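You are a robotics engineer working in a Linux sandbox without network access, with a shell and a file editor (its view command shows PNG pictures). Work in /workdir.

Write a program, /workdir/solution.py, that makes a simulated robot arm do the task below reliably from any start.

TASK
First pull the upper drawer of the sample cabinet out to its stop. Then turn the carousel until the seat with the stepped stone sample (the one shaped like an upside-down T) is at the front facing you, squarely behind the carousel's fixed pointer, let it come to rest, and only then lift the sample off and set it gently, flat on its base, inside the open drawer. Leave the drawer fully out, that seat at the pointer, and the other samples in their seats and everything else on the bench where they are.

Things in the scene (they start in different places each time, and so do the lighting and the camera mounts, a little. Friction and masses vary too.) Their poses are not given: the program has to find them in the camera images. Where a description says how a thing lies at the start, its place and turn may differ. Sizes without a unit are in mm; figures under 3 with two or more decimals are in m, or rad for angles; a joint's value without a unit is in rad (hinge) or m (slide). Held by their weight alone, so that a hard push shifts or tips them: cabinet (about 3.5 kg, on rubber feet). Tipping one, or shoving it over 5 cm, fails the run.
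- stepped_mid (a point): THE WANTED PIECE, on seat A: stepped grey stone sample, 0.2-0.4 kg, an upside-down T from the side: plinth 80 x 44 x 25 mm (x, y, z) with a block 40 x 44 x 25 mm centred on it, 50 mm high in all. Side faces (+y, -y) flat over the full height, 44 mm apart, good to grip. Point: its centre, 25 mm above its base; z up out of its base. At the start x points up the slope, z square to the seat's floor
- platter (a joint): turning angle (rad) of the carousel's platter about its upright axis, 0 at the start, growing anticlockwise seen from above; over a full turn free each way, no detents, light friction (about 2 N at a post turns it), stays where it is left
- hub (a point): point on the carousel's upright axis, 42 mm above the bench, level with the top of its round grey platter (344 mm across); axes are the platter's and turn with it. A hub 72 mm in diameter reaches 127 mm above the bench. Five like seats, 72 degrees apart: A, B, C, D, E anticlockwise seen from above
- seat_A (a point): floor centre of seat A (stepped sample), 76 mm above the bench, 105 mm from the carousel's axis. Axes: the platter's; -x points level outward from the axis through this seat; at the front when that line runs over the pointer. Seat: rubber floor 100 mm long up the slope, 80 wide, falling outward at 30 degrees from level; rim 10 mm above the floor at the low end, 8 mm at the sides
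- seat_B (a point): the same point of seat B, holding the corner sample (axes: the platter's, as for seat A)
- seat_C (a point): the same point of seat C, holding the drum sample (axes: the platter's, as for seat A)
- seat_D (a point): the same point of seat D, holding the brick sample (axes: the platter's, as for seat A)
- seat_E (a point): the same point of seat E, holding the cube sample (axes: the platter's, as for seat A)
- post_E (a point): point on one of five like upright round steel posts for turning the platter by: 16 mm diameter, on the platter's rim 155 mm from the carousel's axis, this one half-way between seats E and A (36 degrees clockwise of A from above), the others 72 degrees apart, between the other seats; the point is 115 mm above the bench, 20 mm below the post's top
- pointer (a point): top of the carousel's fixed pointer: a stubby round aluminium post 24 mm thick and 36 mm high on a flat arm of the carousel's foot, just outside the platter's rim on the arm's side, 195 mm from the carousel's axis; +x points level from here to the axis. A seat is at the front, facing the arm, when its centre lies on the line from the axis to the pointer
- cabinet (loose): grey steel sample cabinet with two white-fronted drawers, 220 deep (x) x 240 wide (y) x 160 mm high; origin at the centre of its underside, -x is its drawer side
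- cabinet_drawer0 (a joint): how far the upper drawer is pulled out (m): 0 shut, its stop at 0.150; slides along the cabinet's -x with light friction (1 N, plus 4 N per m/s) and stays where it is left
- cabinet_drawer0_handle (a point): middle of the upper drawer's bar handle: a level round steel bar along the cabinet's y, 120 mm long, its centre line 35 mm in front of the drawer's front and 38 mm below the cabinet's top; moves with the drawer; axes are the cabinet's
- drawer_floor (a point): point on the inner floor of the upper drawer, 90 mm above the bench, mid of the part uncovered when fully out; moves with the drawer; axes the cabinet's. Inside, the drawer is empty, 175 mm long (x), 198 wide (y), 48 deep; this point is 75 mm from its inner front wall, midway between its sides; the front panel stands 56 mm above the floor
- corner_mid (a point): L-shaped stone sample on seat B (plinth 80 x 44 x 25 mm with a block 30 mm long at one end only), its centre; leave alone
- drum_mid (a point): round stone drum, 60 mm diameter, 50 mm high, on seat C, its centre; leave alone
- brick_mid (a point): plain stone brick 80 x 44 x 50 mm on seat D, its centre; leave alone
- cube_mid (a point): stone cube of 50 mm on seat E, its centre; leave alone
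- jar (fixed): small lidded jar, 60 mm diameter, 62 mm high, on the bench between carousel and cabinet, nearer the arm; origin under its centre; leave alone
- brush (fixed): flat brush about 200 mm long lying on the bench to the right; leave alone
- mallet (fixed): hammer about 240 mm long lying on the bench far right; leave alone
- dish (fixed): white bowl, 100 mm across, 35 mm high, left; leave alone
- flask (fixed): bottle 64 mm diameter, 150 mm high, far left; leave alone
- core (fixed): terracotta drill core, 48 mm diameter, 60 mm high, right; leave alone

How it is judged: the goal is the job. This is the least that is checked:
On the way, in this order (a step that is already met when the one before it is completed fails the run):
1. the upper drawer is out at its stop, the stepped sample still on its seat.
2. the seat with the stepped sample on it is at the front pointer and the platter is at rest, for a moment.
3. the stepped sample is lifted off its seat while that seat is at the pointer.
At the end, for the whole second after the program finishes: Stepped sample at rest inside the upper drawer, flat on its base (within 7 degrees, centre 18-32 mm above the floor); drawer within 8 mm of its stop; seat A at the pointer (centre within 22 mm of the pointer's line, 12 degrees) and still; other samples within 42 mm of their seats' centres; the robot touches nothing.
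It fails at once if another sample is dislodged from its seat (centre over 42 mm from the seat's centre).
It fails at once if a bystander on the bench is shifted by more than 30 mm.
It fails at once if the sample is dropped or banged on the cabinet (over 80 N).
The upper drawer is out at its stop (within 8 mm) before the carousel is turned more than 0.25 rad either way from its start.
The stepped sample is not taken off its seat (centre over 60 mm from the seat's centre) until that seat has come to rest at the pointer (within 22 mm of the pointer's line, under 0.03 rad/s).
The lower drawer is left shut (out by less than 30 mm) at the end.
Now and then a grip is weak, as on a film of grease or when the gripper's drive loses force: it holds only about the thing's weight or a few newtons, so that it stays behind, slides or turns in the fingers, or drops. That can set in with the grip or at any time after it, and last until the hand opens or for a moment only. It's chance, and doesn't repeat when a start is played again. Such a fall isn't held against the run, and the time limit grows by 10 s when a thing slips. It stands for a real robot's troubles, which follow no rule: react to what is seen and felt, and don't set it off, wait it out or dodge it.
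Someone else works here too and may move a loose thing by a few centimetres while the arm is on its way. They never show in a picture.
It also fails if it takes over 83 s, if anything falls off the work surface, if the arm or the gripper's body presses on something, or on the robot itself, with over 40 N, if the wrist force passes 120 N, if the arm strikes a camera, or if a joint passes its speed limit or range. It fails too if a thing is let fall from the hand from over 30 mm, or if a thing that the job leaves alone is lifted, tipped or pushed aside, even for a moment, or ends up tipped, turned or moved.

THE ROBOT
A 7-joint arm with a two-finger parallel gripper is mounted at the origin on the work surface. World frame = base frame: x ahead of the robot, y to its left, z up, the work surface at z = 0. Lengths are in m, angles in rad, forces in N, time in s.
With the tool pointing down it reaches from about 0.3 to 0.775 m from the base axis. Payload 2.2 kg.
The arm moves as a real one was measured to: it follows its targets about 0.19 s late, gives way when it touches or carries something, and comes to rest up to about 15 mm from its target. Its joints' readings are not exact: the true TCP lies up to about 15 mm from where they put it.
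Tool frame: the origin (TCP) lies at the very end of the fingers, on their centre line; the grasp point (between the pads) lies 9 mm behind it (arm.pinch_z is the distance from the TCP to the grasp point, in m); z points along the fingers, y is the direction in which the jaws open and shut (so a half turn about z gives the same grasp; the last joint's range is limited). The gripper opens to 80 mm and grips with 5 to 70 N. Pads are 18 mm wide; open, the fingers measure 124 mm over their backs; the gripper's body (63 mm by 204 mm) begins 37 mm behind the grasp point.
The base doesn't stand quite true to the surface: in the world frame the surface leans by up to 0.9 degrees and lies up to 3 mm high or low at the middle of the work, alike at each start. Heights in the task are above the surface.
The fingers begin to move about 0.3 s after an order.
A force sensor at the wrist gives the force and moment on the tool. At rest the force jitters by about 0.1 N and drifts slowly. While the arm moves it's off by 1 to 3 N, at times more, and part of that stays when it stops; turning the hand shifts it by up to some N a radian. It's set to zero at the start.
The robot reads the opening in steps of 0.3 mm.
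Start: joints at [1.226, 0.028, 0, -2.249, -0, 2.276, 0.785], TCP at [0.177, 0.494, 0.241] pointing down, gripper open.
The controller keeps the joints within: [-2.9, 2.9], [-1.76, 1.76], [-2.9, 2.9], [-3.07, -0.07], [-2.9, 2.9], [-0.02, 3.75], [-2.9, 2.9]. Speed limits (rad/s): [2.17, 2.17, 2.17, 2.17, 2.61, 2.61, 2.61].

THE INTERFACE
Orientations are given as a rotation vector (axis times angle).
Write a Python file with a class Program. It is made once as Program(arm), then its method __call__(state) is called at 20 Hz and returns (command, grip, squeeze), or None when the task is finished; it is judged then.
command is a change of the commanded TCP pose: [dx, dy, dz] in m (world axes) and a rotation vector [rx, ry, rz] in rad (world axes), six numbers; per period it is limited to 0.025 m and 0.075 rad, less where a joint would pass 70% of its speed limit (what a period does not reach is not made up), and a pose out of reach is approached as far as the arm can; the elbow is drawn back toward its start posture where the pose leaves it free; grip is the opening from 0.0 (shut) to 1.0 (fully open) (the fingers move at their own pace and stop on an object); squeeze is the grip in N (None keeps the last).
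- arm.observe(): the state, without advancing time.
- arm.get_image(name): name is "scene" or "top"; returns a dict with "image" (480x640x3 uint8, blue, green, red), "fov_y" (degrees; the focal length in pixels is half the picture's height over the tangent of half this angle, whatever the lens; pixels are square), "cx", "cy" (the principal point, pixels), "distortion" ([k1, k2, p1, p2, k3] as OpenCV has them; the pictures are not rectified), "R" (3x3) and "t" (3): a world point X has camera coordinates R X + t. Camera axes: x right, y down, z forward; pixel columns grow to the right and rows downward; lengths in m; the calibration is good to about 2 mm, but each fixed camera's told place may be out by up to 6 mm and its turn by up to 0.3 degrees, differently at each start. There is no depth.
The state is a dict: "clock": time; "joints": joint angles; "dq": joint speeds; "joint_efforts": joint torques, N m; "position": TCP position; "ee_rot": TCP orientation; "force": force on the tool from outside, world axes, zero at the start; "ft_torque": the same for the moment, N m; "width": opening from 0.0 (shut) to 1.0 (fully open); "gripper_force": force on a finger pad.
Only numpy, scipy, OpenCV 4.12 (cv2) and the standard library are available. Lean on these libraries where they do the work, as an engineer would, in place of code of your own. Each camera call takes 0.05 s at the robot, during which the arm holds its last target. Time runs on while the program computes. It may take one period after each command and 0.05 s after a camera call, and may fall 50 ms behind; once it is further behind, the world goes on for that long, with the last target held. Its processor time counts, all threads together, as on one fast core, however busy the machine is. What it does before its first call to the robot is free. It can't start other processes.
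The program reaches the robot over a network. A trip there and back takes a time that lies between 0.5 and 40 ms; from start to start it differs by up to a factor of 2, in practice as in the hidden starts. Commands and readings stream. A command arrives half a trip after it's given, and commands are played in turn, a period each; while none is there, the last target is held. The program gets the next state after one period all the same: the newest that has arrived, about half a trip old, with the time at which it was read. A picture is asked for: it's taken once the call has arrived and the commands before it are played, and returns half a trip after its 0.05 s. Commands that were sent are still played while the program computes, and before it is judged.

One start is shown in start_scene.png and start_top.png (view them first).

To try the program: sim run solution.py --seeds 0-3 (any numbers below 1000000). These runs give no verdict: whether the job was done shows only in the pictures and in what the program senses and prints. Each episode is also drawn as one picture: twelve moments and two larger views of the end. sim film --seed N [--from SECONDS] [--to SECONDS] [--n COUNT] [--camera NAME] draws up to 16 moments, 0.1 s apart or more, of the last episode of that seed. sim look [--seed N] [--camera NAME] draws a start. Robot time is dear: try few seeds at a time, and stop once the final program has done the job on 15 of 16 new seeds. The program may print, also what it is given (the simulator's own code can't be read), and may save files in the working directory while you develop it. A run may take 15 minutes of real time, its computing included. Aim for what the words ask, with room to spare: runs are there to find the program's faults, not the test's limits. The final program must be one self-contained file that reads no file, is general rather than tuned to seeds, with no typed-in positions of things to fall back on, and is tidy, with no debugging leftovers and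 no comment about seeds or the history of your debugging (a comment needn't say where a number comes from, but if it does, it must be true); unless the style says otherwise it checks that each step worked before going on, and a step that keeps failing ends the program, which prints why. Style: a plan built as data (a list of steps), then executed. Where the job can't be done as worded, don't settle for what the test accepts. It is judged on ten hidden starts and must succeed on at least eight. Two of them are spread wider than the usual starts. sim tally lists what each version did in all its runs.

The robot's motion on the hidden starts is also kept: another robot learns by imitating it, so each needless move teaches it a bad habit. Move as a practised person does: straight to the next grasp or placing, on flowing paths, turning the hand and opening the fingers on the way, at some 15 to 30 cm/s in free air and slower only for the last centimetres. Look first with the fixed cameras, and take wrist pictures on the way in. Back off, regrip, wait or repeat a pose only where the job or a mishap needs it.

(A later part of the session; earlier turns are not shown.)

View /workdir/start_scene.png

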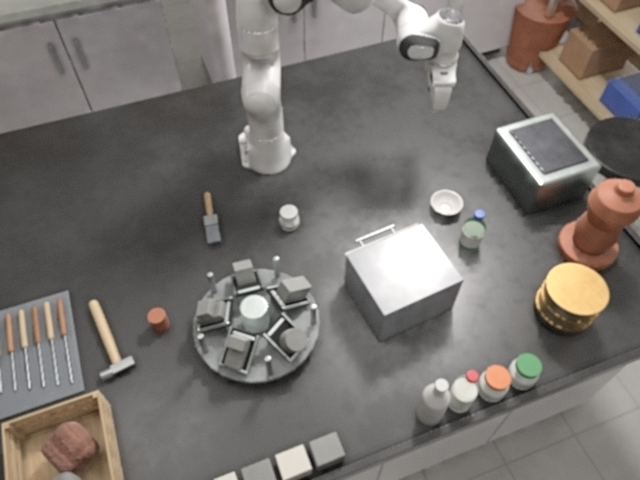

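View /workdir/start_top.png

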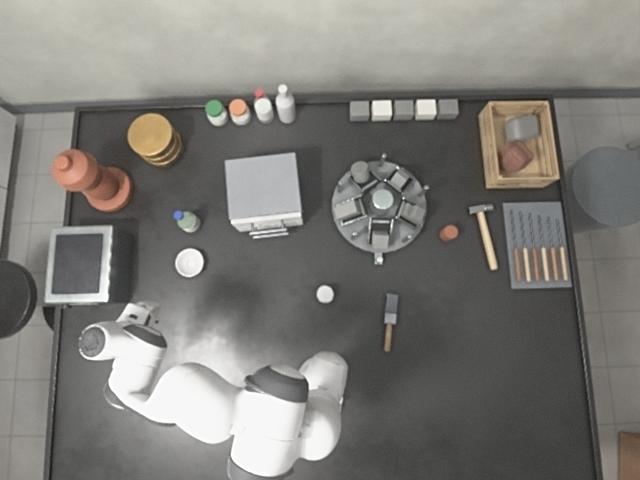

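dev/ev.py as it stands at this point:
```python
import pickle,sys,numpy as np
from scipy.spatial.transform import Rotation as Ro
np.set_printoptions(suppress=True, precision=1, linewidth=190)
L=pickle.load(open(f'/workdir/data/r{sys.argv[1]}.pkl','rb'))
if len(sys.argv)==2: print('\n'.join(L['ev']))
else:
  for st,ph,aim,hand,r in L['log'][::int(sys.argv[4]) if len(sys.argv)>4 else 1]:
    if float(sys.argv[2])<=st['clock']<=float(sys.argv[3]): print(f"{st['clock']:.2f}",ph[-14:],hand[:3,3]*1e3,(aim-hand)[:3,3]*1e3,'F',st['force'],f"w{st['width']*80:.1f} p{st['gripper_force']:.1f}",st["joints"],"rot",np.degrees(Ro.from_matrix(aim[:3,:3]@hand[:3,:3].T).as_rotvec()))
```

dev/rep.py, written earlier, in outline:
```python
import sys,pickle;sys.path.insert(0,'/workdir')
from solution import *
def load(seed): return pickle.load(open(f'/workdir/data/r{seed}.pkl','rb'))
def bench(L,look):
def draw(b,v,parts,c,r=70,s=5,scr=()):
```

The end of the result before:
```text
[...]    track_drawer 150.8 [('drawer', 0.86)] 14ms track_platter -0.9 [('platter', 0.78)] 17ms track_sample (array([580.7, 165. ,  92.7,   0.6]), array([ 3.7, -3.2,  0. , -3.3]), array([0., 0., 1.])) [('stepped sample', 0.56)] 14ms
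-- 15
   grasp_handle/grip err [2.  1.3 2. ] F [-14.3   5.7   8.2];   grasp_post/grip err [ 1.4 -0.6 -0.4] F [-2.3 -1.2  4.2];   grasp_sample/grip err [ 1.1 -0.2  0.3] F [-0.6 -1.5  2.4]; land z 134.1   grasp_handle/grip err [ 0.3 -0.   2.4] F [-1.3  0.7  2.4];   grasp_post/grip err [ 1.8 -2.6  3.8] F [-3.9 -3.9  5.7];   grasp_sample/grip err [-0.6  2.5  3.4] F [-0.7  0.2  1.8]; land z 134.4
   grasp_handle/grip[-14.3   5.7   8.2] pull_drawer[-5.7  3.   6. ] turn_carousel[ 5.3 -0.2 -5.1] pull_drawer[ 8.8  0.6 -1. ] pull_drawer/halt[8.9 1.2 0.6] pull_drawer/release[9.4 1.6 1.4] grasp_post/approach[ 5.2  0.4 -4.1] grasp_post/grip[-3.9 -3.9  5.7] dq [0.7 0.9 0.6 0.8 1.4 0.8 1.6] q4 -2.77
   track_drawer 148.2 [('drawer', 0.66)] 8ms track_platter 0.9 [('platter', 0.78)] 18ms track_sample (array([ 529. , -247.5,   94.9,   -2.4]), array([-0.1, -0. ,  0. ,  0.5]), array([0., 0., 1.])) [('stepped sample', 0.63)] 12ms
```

```bash
cd /workdir; python3 dev/ev.py 15 | head -42|cut -c1-130; python3 dev/ev.py 15 4.8 8.4 2|cut -c1-110;  python3 dev/ev.py 15 21 23.5 2|cut -c1-160; python3 dev/ev.py 11 4.4 5.6 1|cut -c1-110
cat > dev/sh.py <<'E'
from rep import *
ims=[]
for a in sys.argv[2:]:
    s,t=a.split(':');L=load(s);look=min(L['looks'][::-1],key=lambda l:abs(l[2][-1]['clock']-float(t)));b=bench(L,look)
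    e=b.hand_error.copy();b.track_hand();print(a,look[2][-1]['clock'],e[:3]*1e3,b.hand_error[:3]*1e3,np.degrees(b.hand_error[3:]),'rel handle',(relative(b.drawer,displaced(b.views[1].reading.hand,b.hand_error))[:3,3]-HANDLE)*1e3)
    ims+=[draw(b,v,b.hand_parts(v)+b.furniture()+[(SAMPLE,b.sample)] if sys.argv[1]=='1' else [],v.reading.hand[:3,3]*[1,1,0]+[0.02,0,.12],60,4) for v in b.views]
cv2.imwrite('/tmp/a.png',grid(ims,4))
E
python3 dev/sh.py 1 15:5.5 11:5 12:3.5 15:7.8 15:24 13:30 12:30 14:4.5
```

View /tmp/a.png

```text
 0.00 == survey/look_now hand [178.2 494.2 250.8  70.2] F [0. 0. 0.] w 80.0 pad 0.0
 0.23 find_carousel [607.8 300.7   0.   64.9] [('carousel', 0.69)] 264ms
 0.23 find_pointer -8.1 [('pointer', 0.82)] 63ms
 0.23 track_cabinet [ 696.6 -256.3    0.    -2.6] [('cabinet', 0.83)] 24ms
 0.23 find_cabinet [ 697.7 -256.     4.9   -2.6] [('cabinet', 0.83)] 241ms
 0.23 track_sample (array([562.3, 204.4,  75.1,  65.2]), array([ 2.3,  0.4, -0. ,  0.3]), array([ 0.5, -0. ,  0.9])) [('stepped sa
 0.23 track_hand [ 3.2 -0.7 -0.9  0.1  0.6  0.2] [] 20ms
 0.76 == grasp_handle/approach hand [179.4 494.  250.5  70.3] F [ 0.1 -0.2  0. ] w 80.0 pad 0.0
 3.68 track_cabinet [ 697.7 -256.     4.9   -2.6] [('cabinet', 0.89)] 23ms
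 3.68 track_hand [ 3.5  6.1  3.7  0.1  0.4 -0.3] [] 15ms
 4.32 track_cabinet [ 697.1 -255.9    4.9   -2.7] [('cabinet', 0.97)] 20ms
 4.32 track_hand [ 2.6  5.7  7.1 -0.2  0.3 -0.4] [] 12ms
 5.02 == grasp_handle/grip hand [ 551.7 -247.3  134.6   86.4] F [0.3 0.1 0.8] w 26.9 pad 0.0
 5.25 track_cabinet [ 697.1 -255.9    4.9   -2.7] [('cabinet', 0.93)] 18ms
 5.65 == pull_drawer hand [ 552.8 -248.1  128.    86.8] F [-4.2  0.9  4.2] w 10.3 pad 20.0
 7.30 == pull_drawer/halt hand [ 402.8 -240.2  127.5   87.6] F [ 4.3  0.7 -1.1] w 10.3 pad 20.0
 7.35 == pull_drawer/release hand [ 402.8 -240.2  127.4   87.7] F [4.4 1.6 0.1] w 10.3 pad 20.0
 7.58 track_cabinet [ 697.6 -255.9    4.9   -2.7] [('cabinet', 0.9)] 22ms
 7.58 track_drawer 149.5 [('drawer', 0.73)] 13ms
 7.88 == grasp_post/approach hand [ 400.  -242.2  126.4   87.7] F [ 0.1 -0.3  0.1] w 21.4 pad 0.0
10.15 track_hand [ 5.4 -0.3  2.6  0.4 -0.1 -0.8] [] 12ms
11.25 == grasp_post/grip hand [473.6 225.8 130.8  28.7] F [0.1 0.3 0.5] w 42.0 pad 0.0
11.95 == turn_carousel hand [474.5 223.8 119.1  28.7] F [-1.8 -2.2  3.9] w 15.6 pad 12.0
13.75 == turn_carousel/release hand [496.4 399.2 119.7 -41.9] F [ 1.4 -2.7 -0.1] w 15.6 pad 12.0
14.20 == grasp_sample/approach hand [500.4 406.6 119.5 -44.6] F [-0.  -0.5  0.2] w 25.6 pad 0.0
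15.13 track_hand [ 1.6  3.9  1.7  0.7  0.9 -1.2] [] 15ms
15.13 track_platter -0.4 [('platter', 0.76)] 19ms
16.73 == grasp_sample/grip hand [480.8 317.  116.   -7.5] F [ 0.3 -0.3  0.3] w 69.9 pad 0.0
17.43 == place_sample/approach hand [483.8 319.  110.6  -7.1] F [-0.2 -1.   0.3] w 43.5 pad 39.9
20.11 track_hand [ 5.2 11.1  0.7  1.   0.3 -0.5] [] 15ms
20.11 track_cabinet [ 697.6 -255.9    4.9   -2.7] [('cabinet', 0.92)] 24ms
20.11 track_drawer 149.0 [('drawer', 0.73)] 12ms
21.91 == place_sample/approach/halt hand [ 531.7 -245.4  134.1   -2. ] F [-1.   1.3  4.6] w 43.5 pad 40.0
21.96 == place_sample/release hand [ 532.2 -245.3  134.2   -2. ] F [-1.   0.6  1.3] w 43.5 pad 40.0
22.46 == check_result/follow hand [ 531.7 -246.7  133.7   -2.1] F [ 0.2 -0.3  0.5] w 58.3 pad 0.0
23.61 == check_result/look_now hand [ 530.6 -245.3  231.1   -2. ] F [ 0.4 -0.3 -0.1] w 67.4 pad 0.0
23.84 track_cabinet [ 697.8 -256.     4.9   -2.9] [('cabinet', 0.91)] 18ms
23.84 track_drawer 139.7 [('drawer', 0.64)] 8ms
23.84 track_platter -0.4 [('platter', 0.79)] 14ms
23.84 track_sample (array([ 531.9, -244.7,   94.9,   -0.7]), array([-6.6,  3. ,  0. ,  2.2]), array([0., 0., 1.])) [('stepped samp
24.09 == stand_back/look_now hand [ 531.3 -246.1  237.1   -2. ] F [ 0.1 -0.3 -0. ] w 67.4 pad 0.0
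24.32 track_hand [ 6.4 10.1 -1.   1.1  0.2 -0.4] [] 18ms
4.82 andle/approach [ 549.2 -246.4  147.4] [  2.4  -2.3 -17. ] F [-0.2  0.1  0.2] w26.9 p0.0 [-0.   0.4 -0.4 -
4.92 andle/approach [ 550.  -247.1  142.9] [  2.1  -1.9 -15.5] F [ 0.2 -0.1  0.3] w26.9 p0.0 [-0.   0.4 -0.4 -
5.02 sp_handle/grip [ 551.7 -247.3  134.6] [ 0.6 -1.8 -7.6] F [0.3 0.1 0.8] w26.9 p0.0 [-0.1  0.4 -0.4 -2.2  0
5.18 sp_handle/grip [ 553.  -247.5  129.5] [-0.7 -1.5 -2.6] F [ 0.2 -0.2 -0. ] w26.9 p0.0 [-0.1  0.4 -0.3 -2.2
5.35 sp_handle/grip [ 553.7 -247.6  128.9] [-1.4 -1.5 -2. ] F [ 0.2 -0.1  0.2] w26.9 p0.0 [-0.1  0.4 -0.3 -2.2
5.45 sp_handle/grip [ 554.2 -247.6  129. ] [-1.9 -1.4 -2. ] F [-0.2  0.1  0.3] w24.1 p0.0 [-0.1  0.4 -0.3 -2.2
5.55 sp_handle/grip [ 554.3 -248.   128.7] [-2.  -1.1 -1.8] F [-0.2  0.3  0.3] w15.3 p0.0 [-0.1  0.4 -0.3 -2.2
5.65 pull_drawer [ 552.8 -248.1  128. ] [-1.7  0.1  0. ] F [-4.2  0.9  4.2] w10.3 p20.0 [-0.1  0.4 -0.3 -2.2  
5.75 pull_drawer [ 552.8 -248.2  127.9] [-10.5   0.6   0.1] F [-5.7  3.   6. ] w10.3 p20.0 [-0.1  0.4 -0.3 -2.
5.85 pull_drawer [ 552.7 -248.2  127.9] [-26.1   1.3   0.1] F [-3.   2.8  4.1] w10.3 p20.0 [-0.1  0.4 -0.3 -2.
5.95 pull_drawer [ 552.3 -248.2  127.8] [-45.7   2.3   0.2] F [1.9 2.8 3.6] w10.3 p20.0 [-0.1  0.4 -0.3 -2.2  
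6.05 pull_drawer [ 547.3 -248.   127.7] [-57.2   2.9   0.3] F [3.  4.3 6.1] w10.3 p20.0 [-0.2  0.4 -0.3 -2.2  
6.15 pull_drawer [ 533.6 -247.3  127.6] [-59.    2.9   0.4] F [3.3 5.  6.2] w10.3 p20.0 [-0.2  0.4 -0.2 -2.2  
6.25 pull_drawer [ 513.9 -246.3  127.5] [-56.2   2.7   0.4] F [3.  4.8 5.7] w10.3 p20.0 [-0.2  0.3 -0.2 -2.3  
6.35 pull_drawer [ 492.5 -245.1  127.4] [-48.1   2.1   0.5] F [1.9 4.9 5. ] w10.3 p20.0 [-0.2  0.3 -0.2 -2.4  
6.45 pull_drawer [ 471.9 -244.   127.4] [-38.1   1.5   0.6] F [1.3 3.6 4.2] w10.3 p20.0 [-0.2  0.3 -0.2 -2.4  
6.55 pull_drawer [ 454.3 -243.1  127.4] [-28.8   1.    0.6] F [0.7 3.7 3.4] w10.3 p20.0 [-0.2  0.2 -0.2 -2.5  
6.65 pull_drawer [ 440.2 -242.3  127.4] [-21.4   0.5   0.6] F [0.5 3.2 2.6] w10.3 p20.0 [-0.2  0.2 -0.2 -2.5  
6.75 pull_drawer [ 429.3 -241.7  127.3] [-15.7   0.2   0.7] F [0.8 3.3 2.5] w10.3 p20.0 [-0.2  0.2 -0.2 -2.5  
6.85 pull_drawer [ 420.8 -241.3  127.3] [-11.4  -0.1   0.7] F [0.6 3.6 2.4] w10.3 p20.0 [-0.3  0.2 -0.2 -2.5  
6.95 pull_drawer [ 414.2 -240.9  127.3] [-8.1 -0.3  0.7] F [0.7 3.2 2.3] w10.3 p20.0 [-0.3  0.2 -0.2 -2.6  0.2
7.05 pull_drawer [ 409.2 -240.6  127.3] [-5.7 -0.5  0.7] F [0.8 2.7 2.1] w10.3 p20.0 [-0.3  0.2 -0.2 -2.6  0.2
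7.15 pull_drawer [ 405.4 -240.4  127.2] [-4.4 -0.6  0.7] F [0.9 2.5 1.6] w10.3 p20.0 [-0.3  0.1 -0.2 -2.6  0.2
7.25 pull_drawer [ 402.7 -240.2  127.3] [-4.2 -0.6  0.6] F [ 7.9  2.2 -2.4] w10.3 p20.0 [-0.3  0.1 -0.2 -2.6  
7.35 drawer/release [ 402.8 -240.2  127.4] [-0. -0.  0.] F [4.4 1.6 0.1] w10.3 p20.0 [-0.3  0.1 -0.2 -2.6  0.2
7.51 drawer/release [ 402.8 -240.2  127.4] [-0. -0.  0.] F [2.8 1.7 1.1] w10.3 p20.0 [-0.3  0.1 -0.2 -2.6  0.2
7.67 drawer/release [ 402.9 -240.2  127.4] [-0. -0.  0.] F [1.9 1.6 1.4] w10.3 p20.0 [-0.3  0.1 -0.2 -2.6  0.2
7.78 drawer/release [ 402.5 -240.5  127.2] [0.3 0.3 0.1] F [0.3 0.1 0.4] w13.1 p0.0 [-0.3  0.1 -0.2 -2.6  0.2 
7.88 _post/approach [ 400.  -242.2  126.4] [-0.2  0.1  1.7] F [ 0.1 -0.3  0.1] w21.4 p0.0 [-0.3  0.1 -0.2 -2.6
7.97 _post/approach [ 398.2 -243.6  125.8] [ 0.5  2.1 11. ] F [-0.8  0.1 -0.1] w23.9 p0.0 [-0.4  0.1 -0.2 -2.6
8.07 _post/approach [ 397.8 -244.3  126.1] [-1.2  3.9 26.3] F [-0.6 -0.  -0.2] w24.4 p0.0 [-0.4  0.1 -0.2 -2.6
8.18 _post/approach [ 399.3 -244.7  129.7] [-4.5  6.9 39.2] F [-0.4  0.1  0.1] w24.4 p0.0 [-0.4  0.1 -0.2 -2.6
8.28 _post/approach [ 400.9 -243.9  138.6] [-6.1 14.1 40.3] F [-0.4 -0.3 -0.7] w24.4 p0.0 [-0.4  0.1 -0.2 -2.6
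8.38 _post/approach [ 401.5 -241.4  153.1] [-5.2 26.8 33.7] F [-0.7 -0.8 -0.2] w24.4 p0.0 [-0.4  0.1 -0.2 -2.6
21.06 ample/approach [ 532.7 -242.6  159.4] [-2.4 -4.2 -2.5] F [ 0.7 -0.4 -2.3] w43.5 p40.0 [-0.1  0.5 -0.3 -1.9  0.   2.1  0.4] rot [-0.5 -0.4 -0.5]
21.16 ample/approach [ 533.1 -244.6  159.6] [-2.9 -2.3 -4.5] F [-0.1 -1.  -2.1] w43.5 p40.0 [-0.1  0.5 -0.3 -1.9  0.   2.1  0.4] rot [-0.7 -0.1 -0.3]
21.26 ample/approach [ 532.9 -245.8  158.9] [ -2.6  -1.  -10.3] F [-0.1 -0.6 -2.3] w43.5 p40.0 [-0.1  0.5 -0.3 -1.9  0.   2.1  0.4] rot [-0.9  0.  -0.2]
21.36 ample/approach [ 533.2 -246.2  158.1] [ -2.9  -0.7 -14.7] F [ 0.1 -0.5 -2.1] w43.5 p40.0 [-0.1  0.5 -0.3 -1.9  0.   2.1  0.4] rot [-1.   0.2 -0.1]
21.46 ample/approach [ 533.8 -246.   156. ] [ -3.5  -0.8 -16.6] F [ 0.5 -0.5 -2. ] w43.5 p40.0 [-0.2  0.5 -0.3 -1.9  0.   2.1  0.4] rot [-1.1  0.5 -0.2]
21.56 ample/approach [ 533.5 -245.8  151.3] [ -3.2  -1.1 -15.2] F [ 0.5 -0.2 -2. ] w43.5 p40.0 [-0.2  0.5 -0.3 -1.9  0.   2.1  0.4] rot [-1.   0.5 -0.3]
21.66 ample/approach [ 532.6 -245.6  145.1] [ -2.3  -1.3 -11.6] F [ 0.1 -0.4 -2.7] w43.5 p40.0 [-0.2  0.5 -0.3 -1.9  0.   2.1  0.4] rot [-0.9  0.4 -0.3]
21.76 ample/approach [ 531.8 -245.5  139.3] [-1.6 -1.4 -8.3] F [-0.4 -0.3 -2.8] w43.5 p40.0 [-0.2  0.5 -0.3 -1.9  0.   2.1  0.4] rot [-0.7  0.3 -0.3]
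21.86 ample/approach [ 531.6 -245.4  135.2] [-1.4 -1.5 -6.7] F [ 0.3 -0.1 -3.1] w43.5 p40.0 [-0.2  0.5 -0.3 -1.9  0.   2.1  0.4] rot [-0.5  0.2 -0.3]
21.96 sample/release [ 532.2 -245.3  134.2] [-2.   0.1  0. ] F [-1.   0.6  1.3] w43.5 p40.0 [-0.2  0.5 -0.3 -1.9  0.   2.1  0.4] rot [0. 0. 0.]
22.06 sample/release [ 532.5 -245.3  134.2] [-2.3  0.   0. ] F [-0.1  0.4  0.5] w43.5 p40.0 [-0.2  0.5 -0.2 -1.9  0.   2.1  0.4] rot [0.1 0.  0. ]
22.16 sample/release [ 532.5 -245.3  134.2] [-2.3  0.1  0. ] F [-0.1  0.5  1. ] w43.5 p40.0 [-0.2  0.5 -0.2 -1.9  0.   2.1  0.4] rot [ 0.2  0.  -0. ]
22.26 sample/release [ 532.5 -245.3  134.2] [-2.3  0.1  0. ] F [0.1 0.4 0.7] w43.5 p40.0 [-0.2  0.5 -0.2 -1.9  0.   2.1  0.4] rot [ 0.2  0.  -0. ]
22.36 sample/release [ 532.3 -245.7  134. ] [-2.1  0.5  0.2] F [ 0.3 -0.4  0.4] w49.0 p0.0 [-0.2  0.5 -0.2 -1.9 -0.   2.1  0.4] rot [ 0.2 -0.  -0. ]
22.46 _result/follow [ 531.7 -246.7  133.7] [-0.  -0.   1.7] F [ 0.2 -0.3  0.5] w58.3 p0.0 [-0.2  0.5 -0.2 -1.9 -0.   2.1  0.4] rot [-0.  0. -0.]
22.56 _result/follow [ 531.3 -247.3  133.6] [ 0.4  0.6 10.6] F [ 0.1 -0.4  0.4] w66.1 p0.0 [-0.2  0.5 -0.2 -1.9 -0.   2.1  0.4] rot [ 0. -0.  0.]
22.66 _result/follow [ 531.6 -247.4  134.3] [ 0.1  0.8 25.6] F [-0.1 -0.5 -0.5] w67.4 p0.0 [-0.2  0.5 -0.2 -1.9 -0.   2.1  0.4] rot [0. 0. 0.]
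22.76 _result/follow [ 533.  -247.6  138.2] [-1.3  0.9 40.7] F [-0.   0.1 -1.4] w67.4 p0.0 [-0.2  0.5 -0.2 -1.9 -0.   2.1  0.4] rot [ 0.2  0.4 -0.1]
22.86 _result/follow [ 534.7 -247.7  147.7] [-3.   1.  46.3] F [ 0.4 -0.3 -0.9] w67.4 p0.0 [-0.2  0.5 -0.2 -1.9 -0.   2.1  0.4] rot [ 0.4  0.9 -0.2]
22.96 _result/follow [ 534.2 -246.8  163.4] [-2.5  0.1 42.5] F [ 0.5 -0.7  0.1] w67.4 p0.0 [-0.2  0.4 -0.2 -1.9 -0.   2.1  0.4] rot [ 0.4  0.9 -0.2]
23.06 _result/follow [ 533.4 -246.   182.4] [-1.7 -0.7 33. ] F [-0.1  0.4 -0.2] w67.4 p0.0 [-0.2  0.4 -0.2 -1.9 -0.   2.1  0.4] rot [ 0.3  0.9 -0.2]
23.16 _result/follow [ 532.6 -245.5  199.7] [-1.  -1.2 23.1] F [0.4 0.1 0.5] w67.4 p0.0 [-0.2  0.4 -0.2 -1.9 -0.   2.   0.4] rot [ 0.1  0.8 -0.1]
23.26 _result/follow [ 531.8 -245.2  212.7] [-0.1 -1.5 16.1] F [-0.2  0.2  0.3] w67.4 p0.0 [-0.3  0.4 -0.2 -1.9 -0.   2.   0.4] rot [ 0.   0.7 -0.1]
23.36 _result/follow [ 531.  -245.   220.8] [ 0.7 -1.7 12.7] F [ 0. -0.  0.] w67.4 p0.0 [-0.3  0.3 -0.2 -1.9 -0.   2.   0.4] rot [-0.   0.5 -0.1]
23.46 _result/follow [ 530.5 -245.   225.2] [ 1.2 -1.7 12. ] F [ 0.2 -0.1  0.2] w67.4 p0.0 [-0.3  0.3 -0.2 -1.8 -0.1  2.   0.4] rot [-0.1  0.3 -0.1]
4.41 sp_handle/grip [ 488.1 -114.4  131.8] [ 0.9 -2.  -7.5] F [ 0.1 -0.4  0.2] w26.9 p0.0 [ 0.3  0.2 -0.4 -2.5
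4.53 sp_handle/grip [ 488.6 -114.6  130.2] [ 0.5 -1.8 -5.8] F [-0.   0.3  0.1] w26.9 p0.0 [ 0.3  0.2 -0.4 -2.5
4.58 sp_handle/grip [ 489.2 -115.1  127.9] [-0.2 -1.3 -3.5] F [-0.   0.2 -0.4] w26.9 p0.0 [ 0.2  0.2 -0.4 -2.5
4.69 sp_handle/grip [ 489.4 -115.1  127.5] [-0.4 -1.2 -3.1] F [-0.2 -0.1  0. ] w26.9 p0.0 [ 0.2  0.2 -0.4 -2.5
4.74 sp_handle/grip [ 489.6 -115.1  127.3] [-0.6 -1.2 -2.9] F [-0.   0.2 -0.1] w26.9 p0.0 [ 0.2  0.2 -0.4 -2.5
4.79 sp_handle/grip [ 489.8 -115.1  127.3] [-0.8 -1.2 -2.9] F [ 0.1 -0.   0.5] w26.9 p0.0 [ 0.2  0.2 -0.4 -2.5
4.84 sp_handle/grip [ 489.9 -115.1  127.2] [-0.9 -1.3 -2.9] F [ 0.1 -0.1  0.3] w24.1 p0.0 [ 0.2  0.2 -0.4 -2.5
4.89 sp_handle/grip [ 490.  -115.   127.1] [-1.  -1.4 -2.7] F [ 0.  -0.2  0.2] w20.1 p0.0 [ 0.2  0.2 -0.4 -2.5
4.94 sp_handle/grip [ 489.5 -114.9  126.6] [-0.5 -1.4 -2.2] F [-16.4   2.9  11. ] w15.6 p7.8 [ 0.2  0.2 -0.4 -
4.99 sp_handle/grip [ 487.2 -114.8  125. ] [ 1.8 -1.5 -0.6] F [-8.1  1.6  5.6] w10.6 p7.2 [ 0.2  0.2 -0.4 -2.5
5.04 pull_drawer [ 487.1 -114.8  124.9] [-1.7  0.2  0. ] F [-8.7  1.3  7.7] w10.3 p20.0 [ 0.2  0.2 -0.3 -2.5  
5.09 pull_drawer [ 487.1 -114.8  124.9] [-5.2  0.6 -0. ] F [-9.9  1.8  8.2] w10.3 p20.0 [ 0.2  0.2 -0.3 -2.5  
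5.14 pull_drawer [ 487.1 -114.8  124.9] [-10.4   1.2  -0. ] F [-8.7  1.8  7.4] w10.3 p20.0 [ 0.2  0.2 -0.3 -2.
5.19 pull_drawer [ 487.  -114.8  124.9] [-17.3   2.    0. ] F [-6.7  1.8  6.6] w10.3 p20.0 [ 0.2  0.2 -0.3 -2.
5.24 pull_drawer [ 487.  -114.8  124.9] [-26.    2.9   0. ] F [-3.7  1.6  4.6] w10.3 p19.9 [ 0.2  0.2 -0.3 -2.
5.29 pull_drawer [ 486.9 -114.8  124.9] [-35.8   4.    0. ] F [0.3 1.7 2.4] w10.3 p19.9 [ 0.2  0.2 -0.3 -2.5  
5.34 pull_drawer [ 486.6 -114.8  124.8] [-45.4   5.1   0.1] F [1.9 1.6 3.4] w10.3 p19.9 [ 0.2  0.2 -0.3 -2.5  
5.39 pull_drawer [ 485.2 -114.5  124.7] [-52.7   5.8   0.2] F [2.3 0.5 4.7] w10.3 p19.9 [ 0.2  0.2 -0.3 -2.5  
5.44 pull_drawer [ 482.  -114.2  124.7] [-56.4   6.2   0.2] F [2.9 1.9 4.7] w10.3 p19.9 [ 0.2  0.2 -0.3 -2.5  
5.49 pull_drawer [ 476.8 -113.7  124.6] [-57.5   6.4   0.3] F [3.6 3.  4.7] w10.3 p19.9 [ 0.2  0.2 -0.3 -2.5  
5.54 pull_drawer [ 469.6 -112.9  124.6] [-57.1   6.3   0.3] F [3.4 4.4 5.2] w10.3 p20.0 [ 0.2  0.2 -0.3 -2.6  
5.59 pull_drawer [ 461.1 -111.8  124.5] [-56.2   6.1   0.4] F [2.3 3.5 4.7] w10.3 p20.0 [ 0.2  0.2 -0.3 -2.6  
15:5.5 5.25 [2.6 5.7 7.1] [2.  6.8 4. ] [ 0.2  0.6 -0.3] rel handle [-0.4  2.7  0.6]
11:5 4.6417 [-12.9  -5.6   2.1] [-10.6  -5.1   4.9] [-0.3  0.8  0.1] rel handle [1.6 2.  7.1]
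12:3.5 3.4667 [ 6.  -2.5 -3. ] [ 5.6 -2.9 -2.3] [-0.3  0.8  0.2] rel handle [-0.9 -0.6  6.3]
15:7.8 7.575 [2.6 5.7 7.1] [3.2 6.1 4.6] [ 0.1  0.6 -0.3] rel handle [-0.   2.  -2.1]
15:24 23.8417 [ 5.2 11.1  0.7] [ 6.4  9.9 -1.5] [ 1.   0.2 -0.5] rel handle [118.9   1.  105. ]
13:30 21.9167 [-1.6  3.  -1.7] [-3.3  1.5 -2.1] [0.8 1.4 0.5] rel handle [129.   -1.7 111.8]
12:30 21.7083 [ 2.   1.1 -2.5] [ 1.6  1.8 -3.3] [0.6 1.5 0.4] rel handle [126.3  -0.5 110.6]
14:4.5 4.1917 [-7.5  5.1  1.4] [-9.6  5.7  1.7] [ 0.5  0.2 -0.4] rel handle [-2.2  1.9  3.9]
```

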